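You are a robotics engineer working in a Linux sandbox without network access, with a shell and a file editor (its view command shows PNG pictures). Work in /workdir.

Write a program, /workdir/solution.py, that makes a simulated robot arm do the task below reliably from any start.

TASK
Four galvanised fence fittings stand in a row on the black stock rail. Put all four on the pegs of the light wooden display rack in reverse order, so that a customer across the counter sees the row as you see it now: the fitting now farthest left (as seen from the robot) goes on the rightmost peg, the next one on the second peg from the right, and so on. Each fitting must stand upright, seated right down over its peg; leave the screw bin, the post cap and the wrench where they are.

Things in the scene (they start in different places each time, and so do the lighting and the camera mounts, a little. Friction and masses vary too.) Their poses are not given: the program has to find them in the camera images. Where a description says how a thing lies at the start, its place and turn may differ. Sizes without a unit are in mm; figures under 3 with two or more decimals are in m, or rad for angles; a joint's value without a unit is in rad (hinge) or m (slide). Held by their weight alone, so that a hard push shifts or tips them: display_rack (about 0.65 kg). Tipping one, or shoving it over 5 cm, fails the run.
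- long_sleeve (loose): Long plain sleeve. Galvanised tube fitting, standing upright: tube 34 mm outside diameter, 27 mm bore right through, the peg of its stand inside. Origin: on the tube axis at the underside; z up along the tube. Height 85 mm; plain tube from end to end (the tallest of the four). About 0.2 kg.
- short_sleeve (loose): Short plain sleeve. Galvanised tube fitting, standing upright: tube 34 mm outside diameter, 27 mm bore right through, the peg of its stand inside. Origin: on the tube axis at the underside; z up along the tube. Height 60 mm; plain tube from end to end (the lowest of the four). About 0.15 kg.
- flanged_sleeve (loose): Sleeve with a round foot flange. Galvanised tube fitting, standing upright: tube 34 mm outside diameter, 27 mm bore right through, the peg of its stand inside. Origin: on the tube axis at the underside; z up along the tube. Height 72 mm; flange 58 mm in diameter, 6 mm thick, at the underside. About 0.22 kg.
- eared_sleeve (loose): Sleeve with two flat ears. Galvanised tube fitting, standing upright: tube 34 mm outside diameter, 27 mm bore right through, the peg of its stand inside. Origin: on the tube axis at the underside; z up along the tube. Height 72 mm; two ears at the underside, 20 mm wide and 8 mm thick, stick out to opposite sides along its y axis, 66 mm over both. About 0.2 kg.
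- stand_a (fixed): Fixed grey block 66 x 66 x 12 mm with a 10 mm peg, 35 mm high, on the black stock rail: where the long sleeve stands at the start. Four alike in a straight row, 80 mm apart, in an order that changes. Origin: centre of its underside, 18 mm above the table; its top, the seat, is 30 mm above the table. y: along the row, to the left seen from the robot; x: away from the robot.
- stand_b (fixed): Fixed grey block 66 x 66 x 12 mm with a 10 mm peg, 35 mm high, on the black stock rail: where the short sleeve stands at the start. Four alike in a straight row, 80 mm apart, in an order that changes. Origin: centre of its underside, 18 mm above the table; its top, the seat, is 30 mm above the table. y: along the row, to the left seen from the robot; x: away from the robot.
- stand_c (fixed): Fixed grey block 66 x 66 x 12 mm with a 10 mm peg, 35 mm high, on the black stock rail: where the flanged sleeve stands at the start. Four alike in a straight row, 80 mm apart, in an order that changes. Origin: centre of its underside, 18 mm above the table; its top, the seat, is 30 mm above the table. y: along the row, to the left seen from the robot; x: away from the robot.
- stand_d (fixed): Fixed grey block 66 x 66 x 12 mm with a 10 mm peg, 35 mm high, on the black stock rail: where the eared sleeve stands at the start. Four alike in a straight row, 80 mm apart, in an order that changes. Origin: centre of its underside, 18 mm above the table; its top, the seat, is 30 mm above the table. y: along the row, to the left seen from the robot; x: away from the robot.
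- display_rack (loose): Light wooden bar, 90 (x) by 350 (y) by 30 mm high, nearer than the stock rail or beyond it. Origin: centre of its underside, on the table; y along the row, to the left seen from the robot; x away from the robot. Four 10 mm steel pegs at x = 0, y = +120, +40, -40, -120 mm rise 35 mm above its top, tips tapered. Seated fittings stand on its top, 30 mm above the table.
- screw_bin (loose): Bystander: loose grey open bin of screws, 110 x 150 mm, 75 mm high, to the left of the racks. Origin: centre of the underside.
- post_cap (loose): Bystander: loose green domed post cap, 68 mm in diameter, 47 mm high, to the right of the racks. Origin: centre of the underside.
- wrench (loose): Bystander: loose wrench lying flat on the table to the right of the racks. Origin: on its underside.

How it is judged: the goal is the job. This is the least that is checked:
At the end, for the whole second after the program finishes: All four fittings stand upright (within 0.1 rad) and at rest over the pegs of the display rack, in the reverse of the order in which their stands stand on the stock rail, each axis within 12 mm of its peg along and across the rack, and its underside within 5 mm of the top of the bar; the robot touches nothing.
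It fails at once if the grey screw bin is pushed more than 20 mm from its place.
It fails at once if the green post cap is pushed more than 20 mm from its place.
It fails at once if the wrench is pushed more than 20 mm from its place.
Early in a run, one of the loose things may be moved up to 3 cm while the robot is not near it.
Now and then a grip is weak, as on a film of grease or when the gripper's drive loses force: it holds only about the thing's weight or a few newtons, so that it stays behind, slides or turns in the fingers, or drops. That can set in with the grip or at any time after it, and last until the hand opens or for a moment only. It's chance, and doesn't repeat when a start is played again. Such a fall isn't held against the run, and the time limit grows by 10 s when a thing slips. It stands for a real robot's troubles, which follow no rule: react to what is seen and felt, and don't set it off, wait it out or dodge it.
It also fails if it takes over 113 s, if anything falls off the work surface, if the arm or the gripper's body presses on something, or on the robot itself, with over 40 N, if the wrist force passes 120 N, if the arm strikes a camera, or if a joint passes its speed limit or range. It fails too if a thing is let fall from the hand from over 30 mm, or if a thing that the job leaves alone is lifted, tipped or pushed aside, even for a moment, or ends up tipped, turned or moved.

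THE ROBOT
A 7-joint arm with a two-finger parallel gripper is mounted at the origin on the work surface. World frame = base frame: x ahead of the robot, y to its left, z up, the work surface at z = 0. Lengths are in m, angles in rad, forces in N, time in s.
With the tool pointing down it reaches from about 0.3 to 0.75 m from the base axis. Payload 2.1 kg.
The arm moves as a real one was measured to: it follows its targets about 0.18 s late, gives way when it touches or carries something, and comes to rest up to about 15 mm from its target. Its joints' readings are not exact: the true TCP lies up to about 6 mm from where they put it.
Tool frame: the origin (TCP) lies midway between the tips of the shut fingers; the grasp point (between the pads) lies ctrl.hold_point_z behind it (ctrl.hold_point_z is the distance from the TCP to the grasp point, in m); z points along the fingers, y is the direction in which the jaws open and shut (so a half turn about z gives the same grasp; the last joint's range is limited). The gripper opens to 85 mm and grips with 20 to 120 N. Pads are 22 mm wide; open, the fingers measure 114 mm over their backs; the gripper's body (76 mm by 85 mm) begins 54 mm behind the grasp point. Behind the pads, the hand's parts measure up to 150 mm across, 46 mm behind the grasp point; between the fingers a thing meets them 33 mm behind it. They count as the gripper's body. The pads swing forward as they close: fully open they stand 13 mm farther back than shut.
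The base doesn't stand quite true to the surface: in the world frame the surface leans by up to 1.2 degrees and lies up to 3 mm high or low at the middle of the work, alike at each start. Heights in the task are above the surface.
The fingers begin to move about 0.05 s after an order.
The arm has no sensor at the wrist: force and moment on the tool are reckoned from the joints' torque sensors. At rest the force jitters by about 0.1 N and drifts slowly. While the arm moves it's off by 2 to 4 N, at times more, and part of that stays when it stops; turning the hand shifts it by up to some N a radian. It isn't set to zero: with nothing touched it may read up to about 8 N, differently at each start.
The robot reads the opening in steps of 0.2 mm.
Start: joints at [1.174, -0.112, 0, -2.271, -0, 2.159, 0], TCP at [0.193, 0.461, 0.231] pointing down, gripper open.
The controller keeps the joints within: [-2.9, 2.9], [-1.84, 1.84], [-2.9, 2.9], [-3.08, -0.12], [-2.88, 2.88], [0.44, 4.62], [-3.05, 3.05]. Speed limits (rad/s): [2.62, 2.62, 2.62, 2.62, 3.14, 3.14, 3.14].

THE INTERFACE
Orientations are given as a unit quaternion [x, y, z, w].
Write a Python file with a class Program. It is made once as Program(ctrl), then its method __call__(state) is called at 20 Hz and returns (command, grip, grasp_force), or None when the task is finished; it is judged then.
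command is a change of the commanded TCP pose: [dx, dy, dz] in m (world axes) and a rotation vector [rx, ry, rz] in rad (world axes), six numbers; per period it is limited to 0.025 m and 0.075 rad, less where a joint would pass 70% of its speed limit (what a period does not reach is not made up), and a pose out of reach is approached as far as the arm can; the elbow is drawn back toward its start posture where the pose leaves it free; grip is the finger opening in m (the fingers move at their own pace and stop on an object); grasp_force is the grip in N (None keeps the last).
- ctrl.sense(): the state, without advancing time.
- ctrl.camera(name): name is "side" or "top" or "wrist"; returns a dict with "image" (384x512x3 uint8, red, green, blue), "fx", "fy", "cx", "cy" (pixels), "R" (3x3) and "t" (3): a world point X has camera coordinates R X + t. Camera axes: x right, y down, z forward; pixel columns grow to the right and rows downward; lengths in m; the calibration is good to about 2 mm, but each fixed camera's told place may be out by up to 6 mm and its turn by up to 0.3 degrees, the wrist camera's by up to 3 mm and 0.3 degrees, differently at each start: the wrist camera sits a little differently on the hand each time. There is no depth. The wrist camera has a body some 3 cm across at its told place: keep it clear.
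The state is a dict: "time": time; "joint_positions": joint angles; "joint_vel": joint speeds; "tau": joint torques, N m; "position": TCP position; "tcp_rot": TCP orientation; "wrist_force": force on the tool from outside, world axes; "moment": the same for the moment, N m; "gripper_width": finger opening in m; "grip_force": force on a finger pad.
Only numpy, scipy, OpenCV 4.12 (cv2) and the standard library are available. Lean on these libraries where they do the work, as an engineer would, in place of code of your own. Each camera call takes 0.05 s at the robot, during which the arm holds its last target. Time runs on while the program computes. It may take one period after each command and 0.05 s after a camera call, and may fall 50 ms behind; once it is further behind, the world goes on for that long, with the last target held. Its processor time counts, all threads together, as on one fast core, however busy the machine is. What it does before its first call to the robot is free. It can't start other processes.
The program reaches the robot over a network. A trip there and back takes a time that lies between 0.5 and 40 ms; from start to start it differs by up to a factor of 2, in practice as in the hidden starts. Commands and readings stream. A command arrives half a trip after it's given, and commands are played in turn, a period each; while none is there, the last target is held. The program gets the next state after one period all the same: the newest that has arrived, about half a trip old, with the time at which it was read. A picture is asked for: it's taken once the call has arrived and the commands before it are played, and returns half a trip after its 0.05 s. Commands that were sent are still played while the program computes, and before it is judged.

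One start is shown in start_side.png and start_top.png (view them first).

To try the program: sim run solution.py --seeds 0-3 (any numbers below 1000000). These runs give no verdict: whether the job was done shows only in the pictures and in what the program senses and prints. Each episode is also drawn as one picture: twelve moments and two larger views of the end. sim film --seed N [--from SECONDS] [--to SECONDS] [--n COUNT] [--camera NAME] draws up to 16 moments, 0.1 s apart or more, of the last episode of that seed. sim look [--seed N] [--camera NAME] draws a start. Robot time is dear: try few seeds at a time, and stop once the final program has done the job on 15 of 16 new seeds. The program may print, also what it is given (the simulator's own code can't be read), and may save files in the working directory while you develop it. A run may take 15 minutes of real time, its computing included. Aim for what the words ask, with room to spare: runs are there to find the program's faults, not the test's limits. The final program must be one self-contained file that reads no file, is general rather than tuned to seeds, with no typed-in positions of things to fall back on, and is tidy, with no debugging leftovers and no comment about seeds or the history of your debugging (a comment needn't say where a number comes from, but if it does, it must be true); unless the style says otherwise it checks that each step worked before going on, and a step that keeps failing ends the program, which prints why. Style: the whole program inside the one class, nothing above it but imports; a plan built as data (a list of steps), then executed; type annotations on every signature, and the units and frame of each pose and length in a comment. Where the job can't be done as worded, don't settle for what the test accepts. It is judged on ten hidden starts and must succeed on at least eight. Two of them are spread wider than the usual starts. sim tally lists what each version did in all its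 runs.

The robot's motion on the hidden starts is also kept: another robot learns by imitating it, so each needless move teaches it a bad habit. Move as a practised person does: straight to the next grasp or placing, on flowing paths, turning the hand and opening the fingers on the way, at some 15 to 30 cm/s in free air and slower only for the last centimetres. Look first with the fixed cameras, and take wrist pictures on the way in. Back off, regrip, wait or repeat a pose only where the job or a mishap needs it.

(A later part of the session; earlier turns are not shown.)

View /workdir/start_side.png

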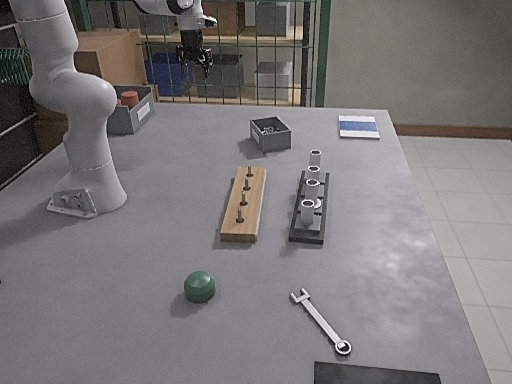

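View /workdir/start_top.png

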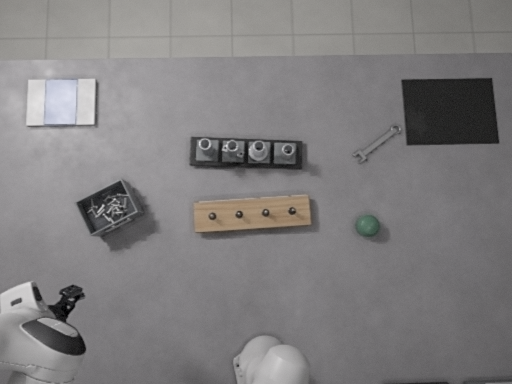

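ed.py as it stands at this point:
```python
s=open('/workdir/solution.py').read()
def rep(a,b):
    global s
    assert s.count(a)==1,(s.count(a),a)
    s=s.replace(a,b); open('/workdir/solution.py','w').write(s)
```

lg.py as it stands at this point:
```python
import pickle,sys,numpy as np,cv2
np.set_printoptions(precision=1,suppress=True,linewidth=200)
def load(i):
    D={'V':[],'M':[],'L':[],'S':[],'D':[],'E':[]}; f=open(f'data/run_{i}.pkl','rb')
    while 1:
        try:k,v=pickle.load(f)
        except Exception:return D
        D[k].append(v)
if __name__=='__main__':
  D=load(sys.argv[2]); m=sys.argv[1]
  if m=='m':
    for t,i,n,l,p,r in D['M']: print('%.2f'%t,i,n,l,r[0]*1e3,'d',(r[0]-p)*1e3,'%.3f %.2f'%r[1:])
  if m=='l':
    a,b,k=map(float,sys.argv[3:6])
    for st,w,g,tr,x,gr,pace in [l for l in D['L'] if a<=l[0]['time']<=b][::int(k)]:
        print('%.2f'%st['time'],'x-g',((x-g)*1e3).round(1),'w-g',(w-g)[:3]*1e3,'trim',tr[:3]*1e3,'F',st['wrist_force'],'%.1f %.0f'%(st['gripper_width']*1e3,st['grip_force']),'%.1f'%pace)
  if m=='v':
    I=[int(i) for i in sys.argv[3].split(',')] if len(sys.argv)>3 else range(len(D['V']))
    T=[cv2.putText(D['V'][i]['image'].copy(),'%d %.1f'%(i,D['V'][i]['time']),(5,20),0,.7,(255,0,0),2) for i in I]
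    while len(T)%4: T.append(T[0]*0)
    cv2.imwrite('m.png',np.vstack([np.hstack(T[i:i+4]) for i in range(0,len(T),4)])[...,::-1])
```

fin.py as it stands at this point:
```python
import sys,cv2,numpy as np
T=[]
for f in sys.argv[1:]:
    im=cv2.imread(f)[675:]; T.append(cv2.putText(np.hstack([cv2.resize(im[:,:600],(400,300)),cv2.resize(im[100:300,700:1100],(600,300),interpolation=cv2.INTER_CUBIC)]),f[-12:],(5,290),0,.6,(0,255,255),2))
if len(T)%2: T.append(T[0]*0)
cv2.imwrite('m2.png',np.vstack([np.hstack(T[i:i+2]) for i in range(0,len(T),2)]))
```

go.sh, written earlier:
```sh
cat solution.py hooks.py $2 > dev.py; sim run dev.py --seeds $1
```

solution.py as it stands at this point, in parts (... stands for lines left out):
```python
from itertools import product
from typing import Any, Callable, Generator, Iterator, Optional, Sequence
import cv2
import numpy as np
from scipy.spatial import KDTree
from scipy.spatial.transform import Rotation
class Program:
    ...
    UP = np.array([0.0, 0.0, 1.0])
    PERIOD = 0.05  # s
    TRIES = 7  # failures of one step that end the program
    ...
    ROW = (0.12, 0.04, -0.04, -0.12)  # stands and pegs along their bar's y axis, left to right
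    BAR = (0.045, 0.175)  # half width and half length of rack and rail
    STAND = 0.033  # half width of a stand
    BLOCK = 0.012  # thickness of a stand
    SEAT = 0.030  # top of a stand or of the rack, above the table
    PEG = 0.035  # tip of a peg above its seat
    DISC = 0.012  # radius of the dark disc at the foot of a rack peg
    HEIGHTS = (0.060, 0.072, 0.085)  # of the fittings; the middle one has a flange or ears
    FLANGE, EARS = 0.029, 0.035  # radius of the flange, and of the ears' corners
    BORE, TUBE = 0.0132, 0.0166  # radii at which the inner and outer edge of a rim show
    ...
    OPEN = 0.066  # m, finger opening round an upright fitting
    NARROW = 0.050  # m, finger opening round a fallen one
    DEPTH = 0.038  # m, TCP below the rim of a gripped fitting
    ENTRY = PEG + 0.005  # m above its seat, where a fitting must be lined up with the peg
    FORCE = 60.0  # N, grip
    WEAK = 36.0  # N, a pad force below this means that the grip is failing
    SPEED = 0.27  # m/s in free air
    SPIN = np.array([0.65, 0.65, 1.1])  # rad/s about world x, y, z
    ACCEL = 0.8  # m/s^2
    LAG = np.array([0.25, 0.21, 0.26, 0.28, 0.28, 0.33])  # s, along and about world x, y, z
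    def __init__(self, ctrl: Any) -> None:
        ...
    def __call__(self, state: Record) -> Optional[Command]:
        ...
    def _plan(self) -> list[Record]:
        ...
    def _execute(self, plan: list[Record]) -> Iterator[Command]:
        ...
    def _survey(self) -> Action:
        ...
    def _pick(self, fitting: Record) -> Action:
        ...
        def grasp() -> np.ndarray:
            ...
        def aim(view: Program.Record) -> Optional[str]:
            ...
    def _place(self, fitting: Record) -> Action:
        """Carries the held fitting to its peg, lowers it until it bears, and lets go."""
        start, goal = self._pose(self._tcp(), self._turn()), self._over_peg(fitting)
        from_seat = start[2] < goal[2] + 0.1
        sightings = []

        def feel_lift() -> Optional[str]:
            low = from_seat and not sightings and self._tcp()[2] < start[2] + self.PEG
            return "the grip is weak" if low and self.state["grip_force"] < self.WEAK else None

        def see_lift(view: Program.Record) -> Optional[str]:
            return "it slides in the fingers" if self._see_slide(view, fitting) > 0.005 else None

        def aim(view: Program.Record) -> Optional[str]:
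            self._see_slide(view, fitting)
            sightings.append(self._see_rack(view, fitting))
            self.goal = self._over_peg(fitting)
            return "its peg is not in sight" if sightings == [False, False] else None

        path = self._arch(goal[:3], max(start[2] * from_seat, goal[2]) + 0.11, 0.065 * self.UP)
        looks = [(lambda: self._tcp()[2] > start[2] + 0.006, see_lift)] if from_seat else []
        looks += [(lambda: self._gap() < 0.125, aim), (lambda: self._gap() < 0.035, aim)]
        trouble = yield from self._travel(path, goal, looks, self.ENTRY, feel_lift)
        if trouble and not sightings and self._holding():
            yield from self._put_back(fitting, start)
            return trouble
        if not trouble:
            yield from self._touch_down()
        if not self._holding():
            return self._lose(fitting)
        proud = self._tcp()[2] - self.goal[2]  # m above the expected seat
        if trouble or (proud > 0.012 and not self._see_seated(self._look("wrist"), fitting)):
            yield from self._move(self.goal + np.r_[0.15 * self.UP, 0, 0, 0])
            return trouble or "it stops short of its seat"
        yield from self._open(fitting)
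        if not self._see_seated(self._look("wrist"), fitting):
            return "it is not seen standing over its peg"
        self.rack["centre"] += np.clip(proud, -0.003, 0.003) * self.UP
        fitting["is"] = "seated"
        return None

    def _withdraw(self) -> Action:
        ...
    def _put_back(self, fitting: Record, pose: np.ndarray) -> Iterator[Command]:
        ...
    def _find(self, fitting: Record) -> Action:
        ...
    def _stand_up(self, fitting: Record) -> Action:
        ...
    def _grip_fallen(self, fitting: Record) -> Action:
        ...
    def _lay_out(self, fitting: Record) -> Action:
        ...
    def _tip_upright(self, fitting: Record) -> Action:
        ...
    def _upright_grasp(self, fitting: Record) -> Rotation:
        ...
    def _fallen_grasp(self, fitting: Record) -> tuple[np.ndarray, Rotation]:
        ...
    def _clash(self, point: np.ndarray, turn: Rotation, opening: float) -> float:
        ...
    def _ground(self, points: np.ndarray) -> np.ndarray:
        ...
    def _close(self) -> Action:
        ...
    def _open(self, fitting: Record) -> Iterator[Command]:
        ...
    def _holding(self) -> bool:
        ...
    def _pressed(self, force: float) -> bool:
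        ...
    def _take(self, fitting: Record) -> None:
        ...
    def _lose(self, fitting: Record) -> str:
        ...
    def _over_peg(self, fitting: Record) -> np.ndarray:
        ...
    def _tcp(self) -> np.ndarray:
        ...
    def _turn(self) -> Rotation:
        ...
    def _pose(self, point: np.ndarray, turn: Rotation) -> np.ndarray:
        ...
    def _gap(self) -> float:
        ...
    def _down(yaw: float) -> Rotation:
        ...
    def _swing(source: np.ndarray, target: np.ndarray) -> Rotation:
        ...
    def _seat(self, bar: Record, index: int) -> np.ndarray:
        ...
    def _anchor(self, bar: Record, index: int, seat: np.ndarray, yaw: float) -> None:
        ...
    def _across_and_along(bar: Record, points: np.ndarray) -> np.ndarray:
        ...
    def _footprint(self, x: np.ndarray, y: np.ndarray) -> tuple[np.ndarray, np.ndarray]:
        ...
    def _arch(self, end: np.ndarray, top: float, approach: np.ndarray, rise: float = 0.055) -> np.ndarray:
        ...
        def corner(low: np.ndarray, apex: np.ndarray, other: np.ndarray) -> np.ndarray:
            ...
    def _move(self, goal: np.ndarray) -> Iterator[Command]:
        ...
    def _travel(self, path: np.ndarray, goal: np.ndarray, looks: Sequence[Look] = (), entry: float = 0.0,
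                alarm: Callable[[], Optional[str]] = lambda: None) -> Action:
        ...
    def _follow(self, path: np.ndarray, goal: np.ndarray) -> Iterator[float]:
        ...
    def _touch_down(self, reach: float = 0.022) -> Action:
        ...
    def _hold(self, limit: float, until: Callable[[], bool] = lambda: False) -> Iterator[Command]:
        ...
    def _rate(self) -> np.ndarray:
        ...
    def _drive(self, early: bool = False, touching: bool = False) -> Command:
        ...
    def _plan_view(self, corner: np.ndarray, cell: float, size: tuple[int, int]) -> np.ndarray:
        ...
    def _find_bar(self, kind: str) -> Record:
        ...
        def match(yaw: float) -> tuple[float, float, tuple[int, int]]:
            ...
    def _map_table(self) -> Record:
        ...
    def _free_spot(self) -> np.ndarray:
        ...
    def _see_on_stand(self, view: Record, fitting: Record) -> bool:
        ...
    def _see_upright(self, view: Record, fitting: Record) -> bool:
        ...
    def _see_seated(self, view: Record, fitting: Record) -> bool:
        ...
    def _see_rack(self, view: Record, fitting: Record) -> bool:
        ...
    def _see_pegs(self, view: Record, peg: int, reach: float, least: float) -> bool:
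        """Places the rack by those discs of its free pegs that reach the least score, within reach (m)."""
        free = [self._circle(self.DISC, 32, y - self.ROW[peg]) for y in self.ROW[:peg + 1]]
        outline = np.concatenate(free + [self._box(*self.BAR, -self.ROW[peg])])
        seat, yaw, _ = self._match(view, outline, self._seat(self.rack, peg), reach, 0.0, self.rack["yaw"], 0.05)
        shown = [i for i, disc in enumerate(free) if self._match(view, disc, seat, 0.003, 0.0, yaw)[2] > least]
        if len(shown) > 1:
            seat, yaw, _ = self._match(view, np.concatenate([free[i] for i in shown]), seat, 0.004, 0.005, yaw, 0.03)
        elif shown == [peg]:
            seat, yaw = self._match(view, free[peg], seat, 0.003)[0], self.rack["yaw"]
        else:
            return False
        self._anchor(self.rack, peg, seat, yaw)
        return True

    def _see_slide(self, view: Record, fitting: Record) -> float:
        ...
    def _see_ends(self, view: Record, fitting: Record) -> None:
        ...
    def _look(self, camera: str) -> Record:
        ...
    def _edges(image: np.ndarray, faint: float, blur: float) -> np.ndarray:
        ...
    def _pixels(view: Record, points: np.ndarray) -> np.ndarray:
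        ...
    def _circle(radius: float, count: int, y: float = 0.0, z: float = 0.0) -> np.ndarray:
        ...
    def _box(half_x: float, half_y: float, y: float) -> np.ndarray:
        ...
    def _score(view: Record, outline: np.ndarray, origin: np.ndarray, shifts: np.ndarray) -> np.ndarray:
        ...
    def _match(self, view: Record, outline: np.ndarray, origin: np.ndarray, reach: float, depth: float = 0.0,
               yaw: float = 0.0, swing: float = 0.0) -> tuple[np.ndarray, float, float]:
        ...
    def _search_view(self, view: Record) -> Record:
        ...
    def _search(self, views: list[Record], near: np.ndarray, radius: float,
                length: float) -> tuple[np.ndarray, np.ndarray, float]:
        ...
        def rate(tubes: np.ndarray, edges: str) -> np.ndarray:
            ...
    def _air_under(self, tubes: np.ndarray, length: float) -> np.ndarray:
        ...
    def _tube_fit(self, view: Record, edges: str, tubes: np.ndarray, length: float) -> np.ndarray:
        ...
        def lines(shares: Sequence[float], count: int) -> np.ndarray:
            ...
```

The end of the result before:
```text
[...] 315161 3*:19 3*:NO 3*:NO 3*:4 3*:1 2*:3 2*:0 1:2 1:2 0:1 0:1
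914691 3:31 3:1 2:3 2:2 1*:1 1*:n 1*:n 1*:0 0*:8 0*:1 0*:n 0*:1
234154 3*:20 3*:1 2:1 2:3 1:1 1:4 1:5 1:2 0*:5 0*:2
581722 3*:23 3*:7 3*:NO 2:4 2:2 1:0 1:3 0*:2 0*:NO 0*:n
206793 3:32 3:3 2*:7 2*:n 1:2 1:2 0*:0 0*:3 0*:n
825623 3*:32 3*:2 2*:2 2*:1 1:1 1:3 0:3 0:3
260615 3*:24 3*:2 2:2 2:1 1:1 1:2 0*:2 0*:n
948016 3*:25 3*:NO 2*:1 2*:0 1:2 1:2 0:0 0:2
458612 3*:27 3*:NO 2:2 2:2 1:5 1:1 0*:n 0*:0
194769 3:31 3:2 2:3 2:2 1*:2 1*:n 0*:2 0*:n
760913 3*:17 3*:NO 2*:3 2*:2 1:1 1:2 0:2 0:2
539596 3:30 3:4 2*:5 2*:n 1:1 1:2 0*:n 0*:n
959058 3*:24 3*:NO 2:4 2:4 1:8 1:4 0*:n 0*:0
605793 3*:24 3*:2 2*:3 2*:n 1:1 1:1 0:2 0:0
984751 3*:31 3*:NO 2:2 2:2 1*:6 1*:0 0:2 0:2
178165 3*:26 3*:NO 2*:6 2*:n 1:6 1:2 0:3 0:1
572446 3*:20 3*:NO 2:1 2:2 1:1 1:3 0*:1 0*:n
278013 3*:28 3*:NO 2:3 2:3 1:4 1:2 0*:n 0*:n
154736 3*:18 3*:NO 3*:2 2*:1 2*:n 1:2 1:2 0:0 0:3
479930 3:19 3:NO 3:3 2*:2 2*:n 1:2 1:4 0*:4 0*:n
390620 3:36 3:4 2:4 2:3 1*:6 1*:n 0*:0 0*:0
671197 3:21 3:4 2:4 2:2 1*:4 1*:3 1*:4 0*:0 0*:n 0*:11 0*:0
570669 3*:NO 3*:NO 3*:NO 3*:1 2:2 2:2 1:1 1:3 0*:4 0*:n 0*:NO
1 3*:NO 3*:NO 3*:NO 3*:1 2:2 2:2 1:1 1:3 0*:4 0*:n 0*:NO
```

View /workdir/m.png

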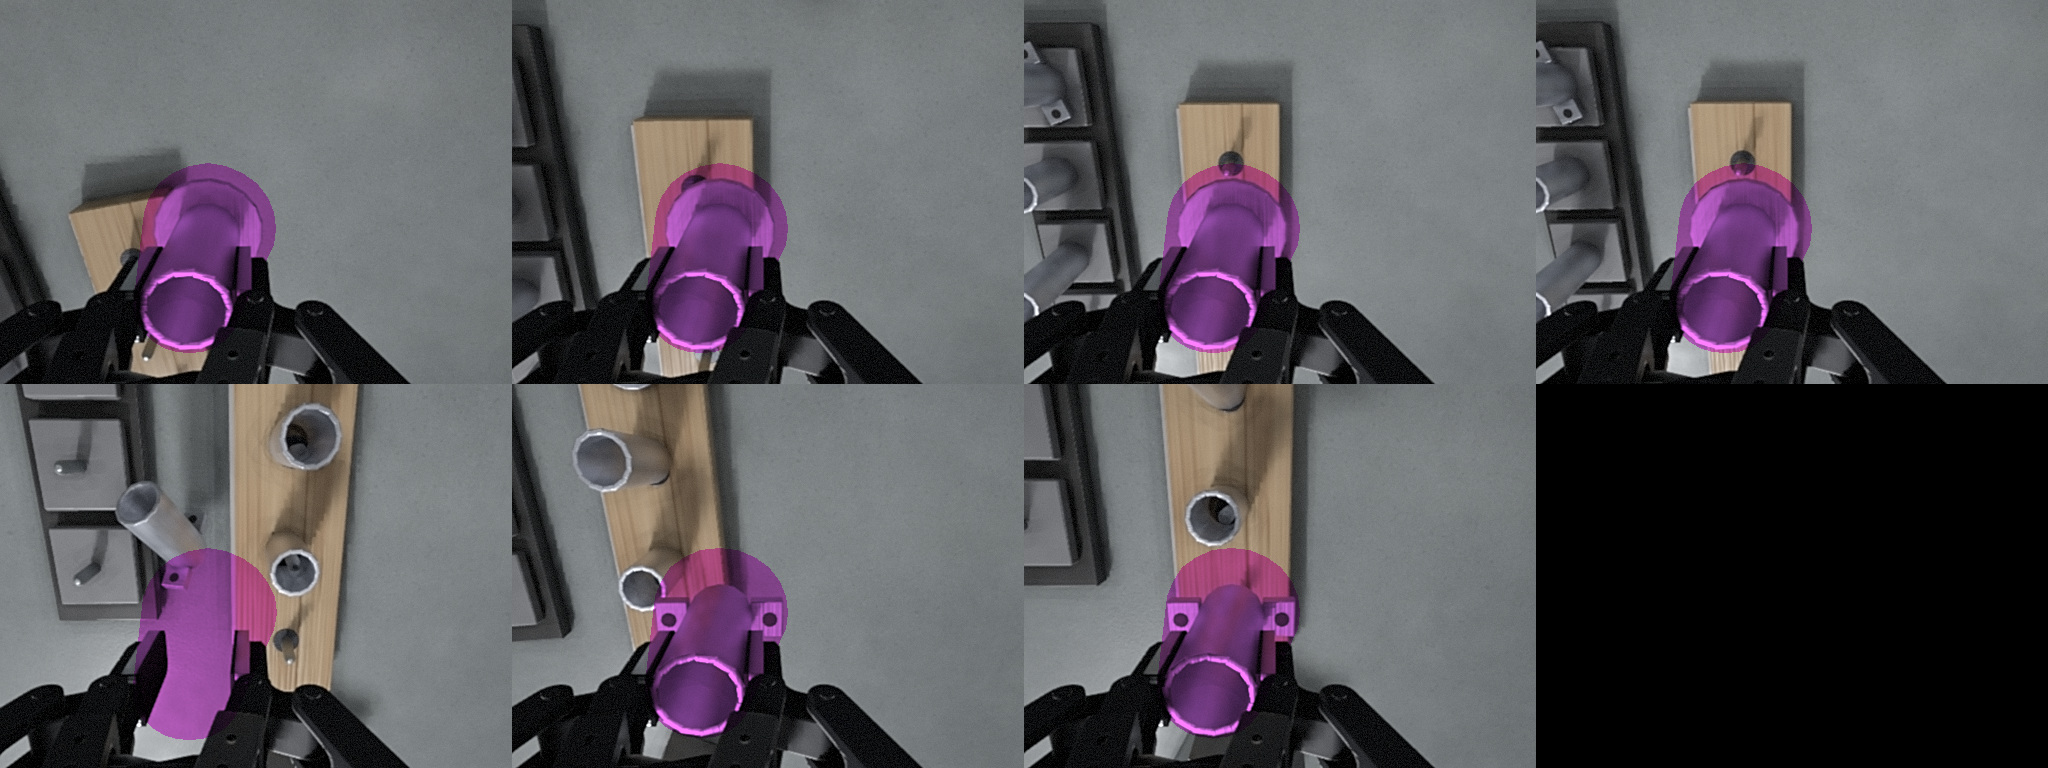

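```bash
cd /workdir && python3 - <<'E'
from ed import rep
rep('''        looks += [(lambda: self._gap() < 0.125, aim), (lambda: self._gap() < 0.035, aim)]
''','''        near = 0.06 if start[1] > goal[1] + 0.1 else 0.035  # m; going right, the camera leads the hand
        looks += [(lambda: self._gap() < 0.125, aim), (lambda: self._gap() < near, aim)]
''')
E
cat summ.py; sh go.sh 35 h_drop.py; sh go.sh 36-38
```

```text
from lg import *
for i in sys.argv[1:]:
    D=load(i);L=D['L']; g=np.array([l[5] for l in L]); t=np.array([l[0]['time'] for l in L])
    cl=np.where((g[1:]==0)&(g[:-1]>0))[0]+1; op=np.where((g[1:]>0)&(g[:-1]==0))[0]+1
    print(i)
    for a,b in zip(cl,op):
        E=np.array([(l[4]-L[b-1][2]) for l in L[a:b]])*1e3; k=(np.where(E[:,2]>35)[0].tolist() or [0])[-1]
        f=np.array([l[0]['grip_force'] for l in L[a+12:b]] or [0]);w=np.array([l[0]['gripper_width'] for l in L[a+12:b]] or [0])*1e3
        print(' %.1f-%.1f'%(t[a],t[b]),'grasp',(L[a+4][4]-L[a][2])[:3]*1e3,'entry',E[k,:2],'max',np.hypot(*E[k:,:2].T).max().round(1),'seat',E[-1],'F %.0f-%.0f w %.1f-%.1f'%(f.min(),f.max(),w.min(),w.max()))
seed 35: ran (99.23 s, 6.78 s of it while the program computed)
  peaks (forces smoothed over 0.04 s; joint_speed as a share of its limit): {'wrist_N': 18.75, 'joint_speed': 0.51}
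  printed:
    log /workdir/data/run_570669.pkl
    4.7 s, seat fitting 1: it slipped out of the fingers
     9.3 search 9 [625.7 264.6  17.7] [ 44.  89. -14.] 0.32
     15.4 search 12 [633.9 264.5  17.9] [47. 88. -9.] 0.43
     grasp [634.2 264.3   1.9] [   0.   -0. -100.] clash 0.000
     spot [ 200. -370.    0.]
     ends 12 0.072 [-99.6  -0.   -9.1] [99.6  0.   9.1]
    58.0 s, seat fitting 4: it slipped out of the fingers
     62.6 search 43 [565.4  81.6  22.3] [-32.  94.   8.] 0.57
     69.1 search 46 [563.6  79.7  16.1] [-32.  95.  -3.] 0.58
     grasp [559.8  78.4   5.7] [-18.8  -6.3 -98. ] clash 0.000
     spot [ 200. -370.    0.]
     ends 46 0.072 [-99.9  -0.   -3.5] [-99.9  -0.   -3.5]
    All four fittings are seated.
seed 35 drawn, picture: /workdir/pics/film_49_35.png
1 run
seed 36: ran (29.13 s)
  peaks (forces smoothed over 0.04 s; joint_speed as a share of its limit): {'wrist_N': 6.43, 'joint_speed': 0.43}
  printed:
    log /workdir/data/run_289475.pkl
    All four fittings are seated.
seed 37: ran (28.38 s)
  peaks (forces smoothed over 0.04 s; joint_speed as a share of its limit): {'wrist_N': 6.7, 'joint_speed': 0.4}
  printed:
    log /workdir/data/run_352918.pkl
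    All four fittings are seated.
seed 38: ran (29.77 s)
  peaks (forces smoothed over 0.04 s; joint_speed as a share of its limit): {'wrist_N': 7.55, 'joint_speed': 0.42}
  printed:
    log /workdir/data/run_497253.pkl
    All four fittings are seated.
seed 36 drawn, picture: /workdir/pics/film_52_36.png
seed 37 drawn, picture: /workdir/pics/film_52_37.png
seed 38 drawn, picture: /workdir/pics/film_52_38.png
3 run
```

```bash
cd /workdir && python3 summ.py 289475 352918 497253; for i in 289475 352918 497253; do python3 lg.py m $i | grep _see_seated; done; python3 fin.py pics/film_49_35.png pics/film_52_3[678].png
```

View /workdir/m2.png

```text
289475
 2.8-7.2 grasp [ 0.6 -0.9 -0.2] entry [1.6 0.6] max 4.5 seat [ 1.9 -0.6 -5.3  4.8 -2.2  2.5] F 60-60 w 33.4-33.4
 10.0-14.0 grasp [0.3 1.3 0.9] entry [ 0.7 -0.3] max 3.8 seat [ 3.8  0.3 -2.6 -2.4 -3.4 -0.1] F 59-60 w 33.4-33.4
 16.5-20.0 grasp [-1.4 -0.1  0.1] entry [0.3 1.4] max 1.4 seat [ 1.   0.7  1.9  8.4 -0.3 -1.3] F 59-60 w 31.9-31.9
 22.7-26.4 grasp [-0.8 -0.4  0.5] entry [ 1.  -2.4] max 4.3 seat [ 4.3 -0.2  1.7 -4.4 -3.1  6. ] F 60-60 w 33.4-33.4
352918
 3.3-7.0 grasp [0.2 0.6 0.3] entry [0.3 1.2] max 2.7 seat [ 1.4 -0.   1.1 -5.7  0.8  0.9] F 60-60 w 33.4-33.4
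 9.7-13.2 grasp [3.2 0.7 1.3] entry [ 1.2 -2. ] max 2.3 seat [ 0.8  0.4 -1.1 -0.3 -0.7  6.1] F 59-60 w 32.1-32.1
 15.7-19.3 grasp [1.7 0.1 0.7] entry [0.6 0.1] max 1.4 seat [ 1.3  0.3 -0.4  3.2 -2.4 -1.1] F 59-60 w 33.3-33.3
 22.0-25.7 grasp [ 2.9 -1.5  1. ] entry [ 1.8 -2.4] max 3.0 seat [ 0.2  0.2  1.8  0.5  1.4 -0.4] F 60-60 w 33.1-33.1
497253
 2.9-7.4 grasp [ 0.6 -1.2 -0.6] entry [1.3 1.7] max 4.1 seat [ 2.1 -0.8 -5.1  4.2 -2.8 11. ] F 60-60 w 32.8-32.8
 10.3-14.2 grasp [ 0.5 -0.4  0.6] entry [ 0.3 -0.2] max 3.3 seat [ 3.3 -0.1  1.2 -2.5 -2.1 -0.2] F 59-60 w 32.4-32.4
 16.8-20.6 grasp [-1.3  0.3 -0.2] entry [-0.3  2. ] max 2.0 seat [ 1.5  0.9 -1.2  8.2 -3.6  1.4] F 60-60 w 32.8-32.8
 23.2-27.1 grasp [-1.  -1.7  0.5] entry [ 1.8 -1.8] max 4.7 seat [ 4.6 -0.9  1.6 -4.8 -3.1  0.1] F 60-60 w 33.3-33.3
7.35 7 _see_seated 60 [721.2 -49.  113.9] d [ 1.1 -0.1 -5.3] 0.000 0.76
14.15 14 _see_seated 60 [712.7  31.4 101.6] d [ 3.2 -0.2 -1.7] 0.000 0.73
20.13 21 _see_seated 60 [697.8 113.6  89.9] d [0.4 0.9 1.3] 0.000 0.72
24.62 26 _see_seated 60 [701.  112.4  89.2] d [ 3.7 -0.2 -0.3] 0.000 0.72
25.00 27 _see_seated 60 [700.  110.   96.2] d [ 2.6 -2.6  6.7] 0.000 0.56
26.57 28 _see_seated 60 [687.  191.3 103.2] d [ 3.5 -0.2  1.7] 0.000 0.76
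7.14 7 _see_seated 60 [435.3 -28.  112.9] d [ 1. -1.  2.] 0.000 0.56
13.38 14 _see_seated 60 [449.5  51.8 100.7] d [ 1.  0. -1.] 0.000 0.57
19.43 21 _see_seated 60 [463.2 131.   89.2] d [ 0.4 -1.2  1.7] 0.000 0.51
24.35 27 _see_seated 60 [465.5 128.3  85.8] d [ 3.  -2.4 -1.3] 0.000 0.65
25.82 28 _see_seated 60 [478.9 213.7  95.1] d [ 3.2  4.1 -4. ] 0.000 0.55
7.53 7 _see_seated 60 [ 692.7 -159.2  115.6] d [ 1.8 -1.8 -4. ] 0.000 0.70
14.39 14 _see_seated 60 [696.8 -73.6 103.1] d [ 3.9  2.2 -1. ] 0.000 0.74
20.70 21 _see_seated 60 [694.9   7.   89.9] d [ 2.2  2.5 -3.3] 0.000 0.70
25.21 26 _see_seated 60 [697.3   4.9  89.4] d [ 4.6  0.4 -2.7] 0.000 0.67
25.58 27 _see_seated 60 [694.6   2.5  99. ] d [ 1.9 -2.   7. ] 0.000 0.60
27.27 28 _see_seated 60 [697.6  85.9 103. ] d [ 5.6  1.4 -1. ] 0.000 0.71
```

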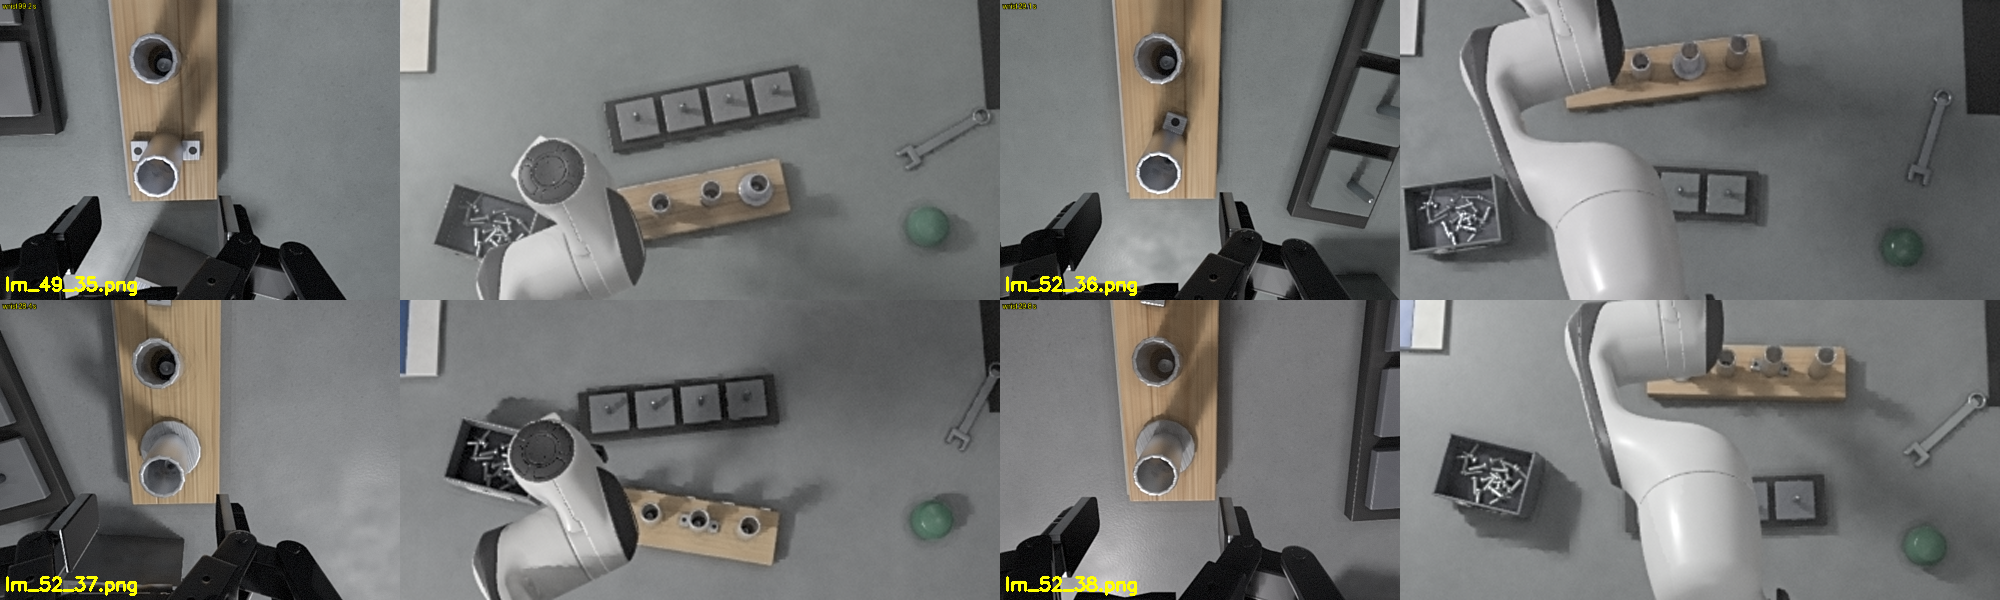

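```bash
cd /workdir && python3 - <<'E'
from ed import rep
rep('''"""Places the rack by those discs of its free pegs that reach the least score, within reach (m)."""''',
'''"""Places the rack by the discs of its free pegs, sought within reach (m); a disc must score over least."""''')
E
awk 'length>120' solution.py; python3 -m pyflakes solution.py 2>&1 | head; grep -n "print(\|open(\|seed" solution.py; md5sum solution.py; sim run solution.py --seeds 200-203
```

```text
117:            print(f"{self.state['time']:.1f} s, {step['name']}: {trouble}")
119:                print(f"Stopping: '{step['name']}' failed {self.TRIES} times; the last time, {trouble}.")
122:        print("All four fittings are seated.")
205:        yield from self._open(fitting)
231:        yield from self._open(fitting)
309:            yield from self._open(fitting)
339:        yield from self._open(fitting)
391:            whole, stands = self._footprint(*self._across_and_along(bar, points))
414:    def _open(self, fitting: Record) -> Iterator[Command]:
490:    def _footprint(self, x: np.ndarray, y: np.ndarray) -> tuple[np.ndarray, np.ndarray]:
643:            whole, stands = self._footprint(u, v)
644:            around = self._footprint(u - 0.012, v - 0.012)[0] & ~whole
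664:            edges[self._footprint(*(self._across_and_along(bar, points) - 0.03))[0]] = 0
5cece34852168602d49283850e072d80  solution.py
seed 200: ran (28.12 s)
  peaks (forces smoothed over 0.04 s; joint_speed as a share of its limit): {'wrist_N': 7.15, 'joint_speed': 0.38}
  printed:
    All four fittings are seated.
seed 201: ran (28.17 s)
  peaks (forces smoothed over 0.04 s; joint_speed as a share of its limit): {'wrist_N': 7.8, 'joint_speed': 0.37}
  printed:
    All four fittings are seated.
seed 202: ran (27.42 s)
  peaks (forces smoothed over 0.04 s; joint_speed as a share of its limit): {'wrist_N': 8.06, 'joint_speed': 0.38}
  printed:
    All four fittings are seated.
seed 203: ran (28.94 s)
  peaks (forces smoothed over 0.04 s; joint_speed as a share of its limit): {'wrist_N': 6.22, 'joint_speed': 0.41}
  printed:
    All four fittings are seated.
seed 200 drawn, picture: /workdir/pics/film_56_200.png
seed 201 drawn, picture: /workdir/pics/film_56_201.png
seed 202 drawn, picture: /workdir/pics/film_56_202.png
seed 203 drawn, picture: /workdir/pics/film_56_203.png
4 run
```

```bash
cd /workdir && python3 fin.py pics/film_56_20[0-3].png; sim film --seed 200 --camera top --n 2; sim look --seed 200 --camera top
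```

View /workdir/m2.png

```text
picture: /workdir/pics/part_1_200.png
picture: /workdir/pics/look_56.png
```

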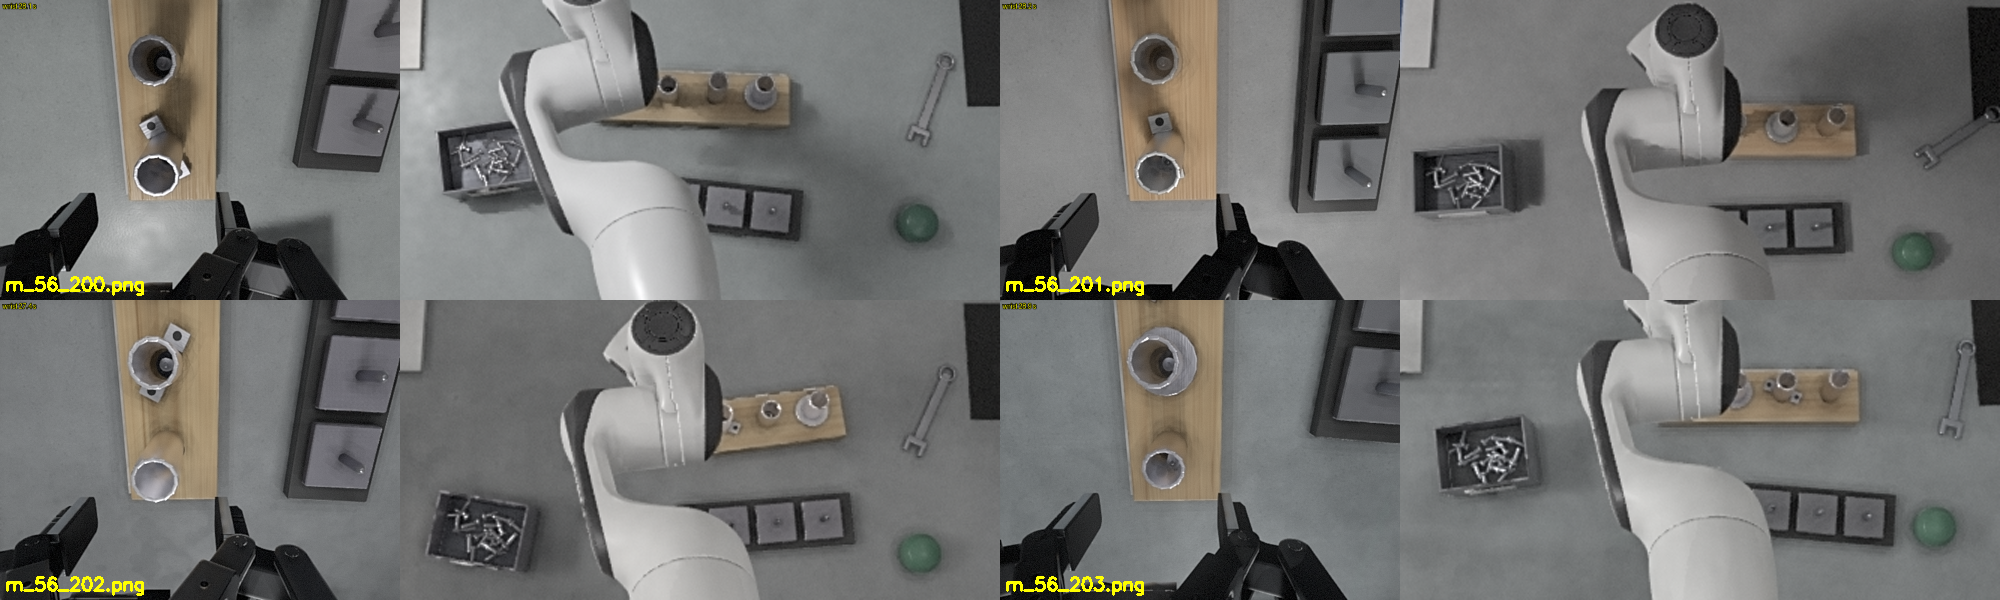

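```bash
cd /workdir && sim run solution.py --seeds 204-209 && python3 fin.py pics/film_*_20[4-9].png
```

View /workdir/m2.png

View /workdir/pics/look_56.png

```text
seed 204: ran (30.42 s)
  peaks (forces smoothed over 0.04 s; joint_speed as a share of its limit): {'wrist_N': 7.66, 'joint_speed': 0.37}
  printed:
    17.2 s, seat fitting 3: the grip is weak
    All four fittings are seated.
seed 205: ran (28.02 s)
  peaks (forces smoothed over 0.04 s; joint_speed as a share of its limit): {'wrist_N': 7.83, 'joint_speed': 0.38}
  printed:
    All four fittings are seated.
seed 206: ran (29.52 s)
  peaks (forces smoothed over 0.04 s; joint_speed as a share of its limit): {'wrist_N': 7.5, 'joint_speed': 0.39}
  printed:
    All four fittings are seated.
seed 207: ran (29.27 s)
  peaks (forces smoothed over 0.04 s; joint_speed as a share of its limit): {'wrist_N': 7.37, 'joint_speed': 0.39}
  printed:
    All four fittings are seated.
seed 208: ran (28.42 s)
  peaks (forces smoothed over 0.04 s; joint_speed as a share of its limit): {'wrist_N': 8.22, 'joint_speed': 0.37}
  printed:
    All four fittings are seated.
seed 209: ran (28.42 s)
  peaks (forces smoothed over 0.04 s; joint_speed as a share of its limit): {'wrist_N': 6.03, 'joint_speed': 0.38}
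  printed:
    All four fittings are seated.
seed 204 drawn, picture: /workdir/pics/film_62_204.png
seed 205 drawn, picture: /workdir/pics/film_62_205.png
seed 206 drawn, picture: /workdir/pics/film_62_206.png
seed 207 drawn, picture: /workdir/pics/film_62_207.png
seed 208 drawn, picture: /workdir/pics/film_62_208.png
seed 209 drawn, picture: /workdir/pics/film_62_209.png
6 run
```

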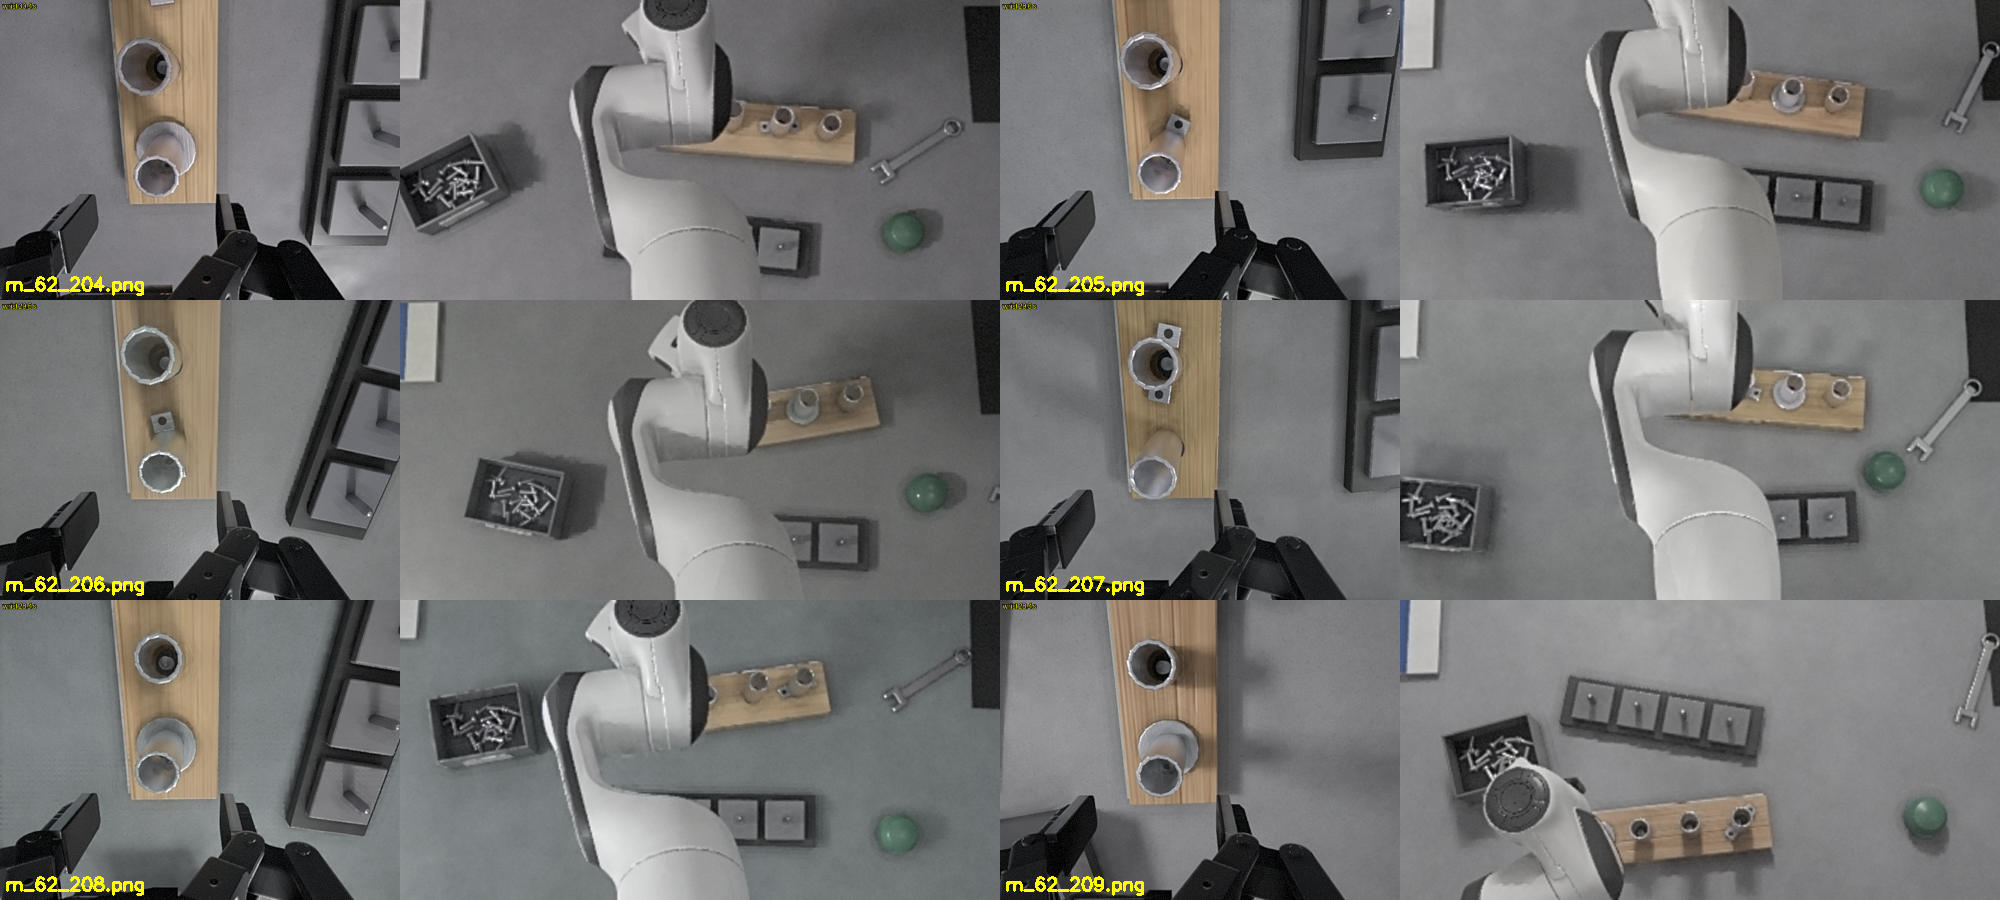

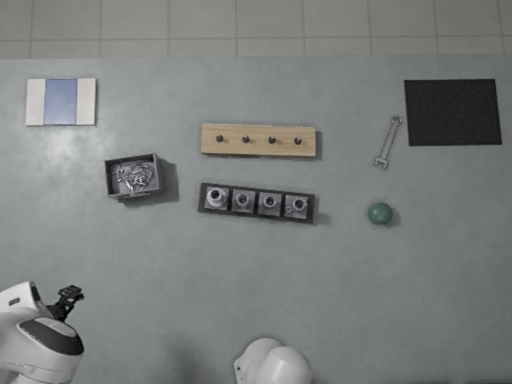

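```bash
cd /workdir && sim run solution.py --seeds 210-215 && python3 fin.py pics/film_*_21[0-5].png; sim tally | tail -8; md5sum solution.py
```

View /workdir/m2.png

```text
seed 210: ran (28.17 s)
  peaks (forces smoothed over 0.04 s; joint_speed as a share of its limit): {'wrist_N': 5.54, 'joint_speed': 0.42}
  printed:
    All four fittings are seated.
seed 211: ran (30.68 s)
  peaks (forces smoothed over 0.04 s; joint_speed as a share of its limit): {'wrist_N': 6.64, 'joint_speed': 0.44}
  printed:
    16.3 s, seat fitting 3: the grip is weak
    All four fittings are seated.
seed 212: ran (28.38 s)
  peaks (forces smoothed over 0.04 s; joint_speed as a share of its limit): {'wrist_N': 7.85, 'joint_speed': 0.41}
  printed:
    All four fittings are seated.
seed 213: ran (28.47 s)
  peaks (forces smoothed over 0.04 s; joint_speed as a share of its limit): {'wrist_N': 7.03, 'joint_speed': 0.39}
  printed:
    All four fittings are seated.
seed 214: ran (27.53 s)
  peaks (forces smoothed over 0.04 s; joint_speed as a share of its limit): {'wrist_N': 9.97, 'joint_speed': 0.36}
  printed:
    All four fittings are seated.
seed 215: ran (28.39 s)
  peaks (forces smoothed over 0.04 s; joint_speed as a share of its limit): {'wrist_N': 7.66, 'joint_speed': 0.4}
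  printed:
    All four fittings are seated.
seed 210 drawn, picture: /workdir/pics/film_68_210.png
seed 211 drawn, picture: /workdir/pics/film_68_211.png
seed 212 drawn, picture: /workdir/pics/film_68_212.png
seed 213 drawn, picture: /workdir/pics/film_68_213.png
seed 214 drawn, picture: /workdir/pics/film_68_214.png
seed 215 drawn, picture: /workdir/pics/film_68_215.png
6 run
version 14, dev.py: 2 runs, on seeds 32-33; peak wrist force 12 N, highest fall 99 mm, largest shift of a thing to be left alone 0 mm
version 15, dev.py: 1 runs, on seeds 26; peak wrist force 17 N, highest fall 1 mm, largest shift of a thing to be left alone 0 mm
version 16, dev.py: 2 runs, on seeds 34-35; peak wrist force 22 N, highest fall 105 mm, largest shift of a thing to be left alone 0 mm
version 17, dev.py: 1 runs, on seeds 35; peak wrist force 30 N, highest fall 68 mm, largest shift of a thing to be left alone 0 mm
version 18, dev.py: 1 runs, on seeds 35; peak wrist force 12 N, highest fall 69 mm, largest shift of a thing to be left alone 0 mm
version 19, dev.py: 1 runs, on seeds 35; peak wrist force 19 N, highest fall 78 mm, largest shift of a thing to be left alone 0 mm
version 20, dev.py: 3 runs, on seeds 36-38; peak wrist force 8 N, highest fall 0 mm, largest shift of a thing to be left alone 0 mm
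version 21, solution.py as it stands: 16 runs, on seeds 200-215; peak wrist force 10 N, highest fall 0 mm, largest shift of a thing to be left alone 0 mm
5cece34852168602d49283850e072d80  solution.py
```

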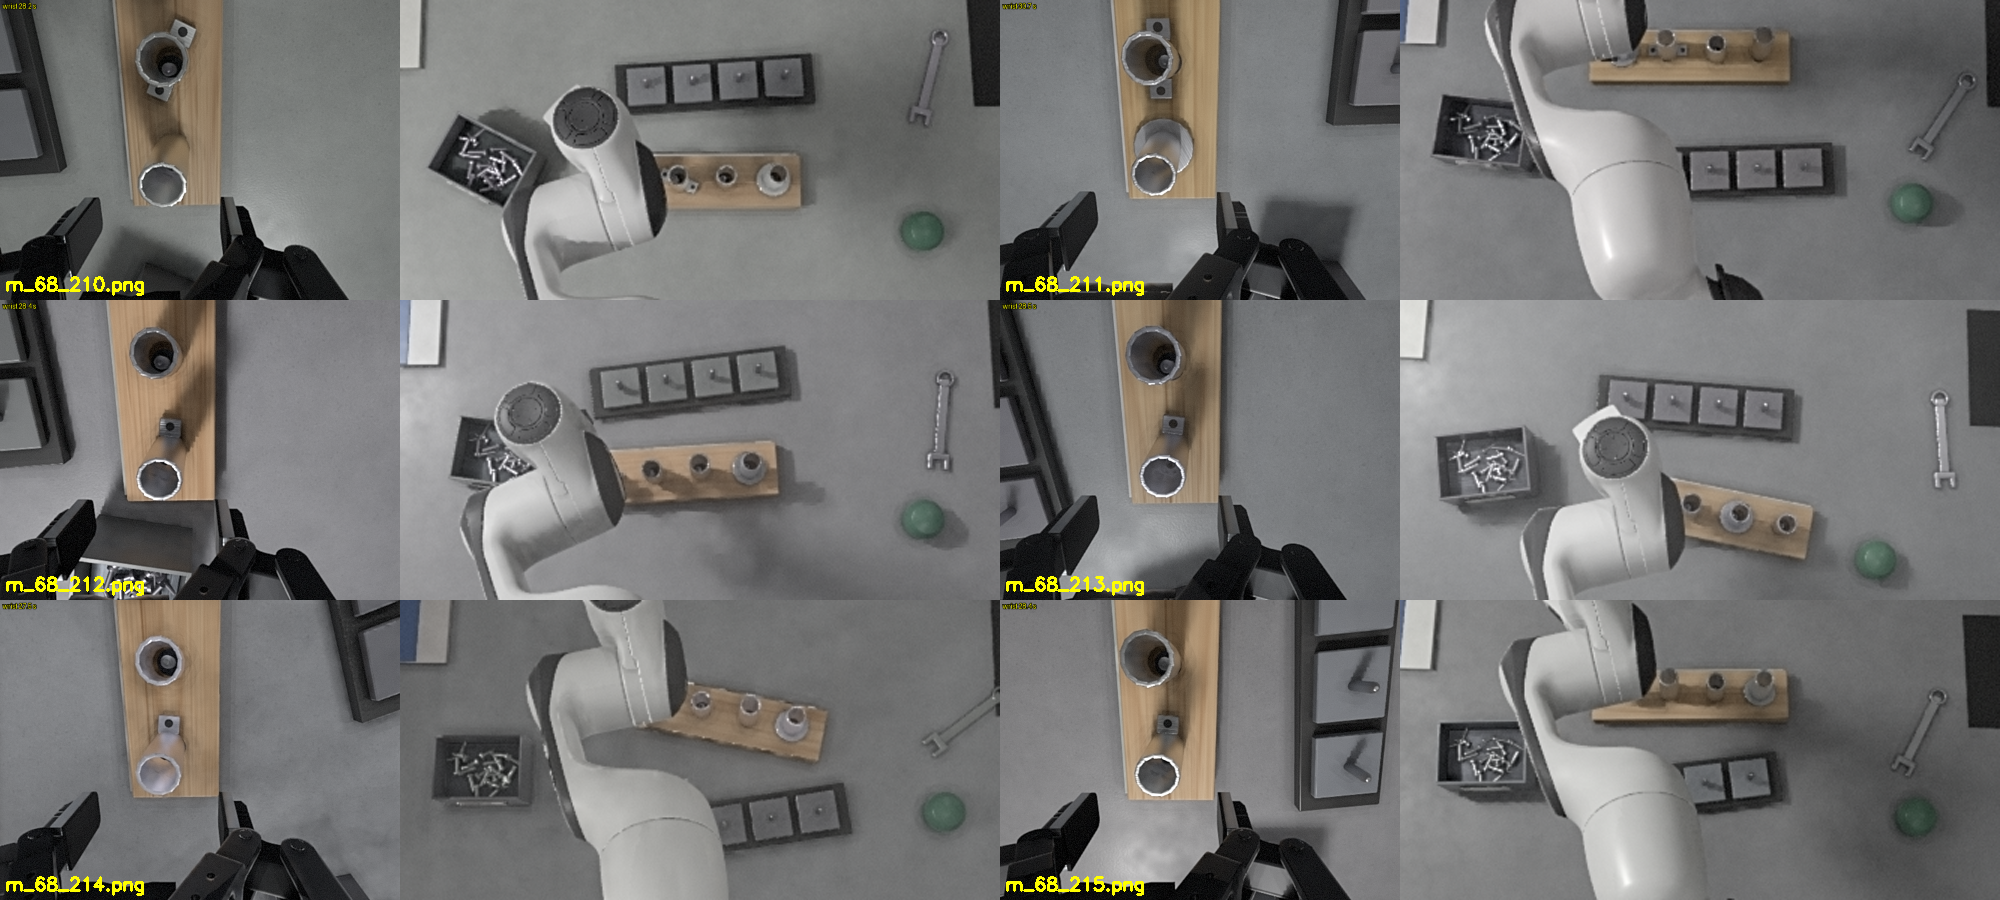

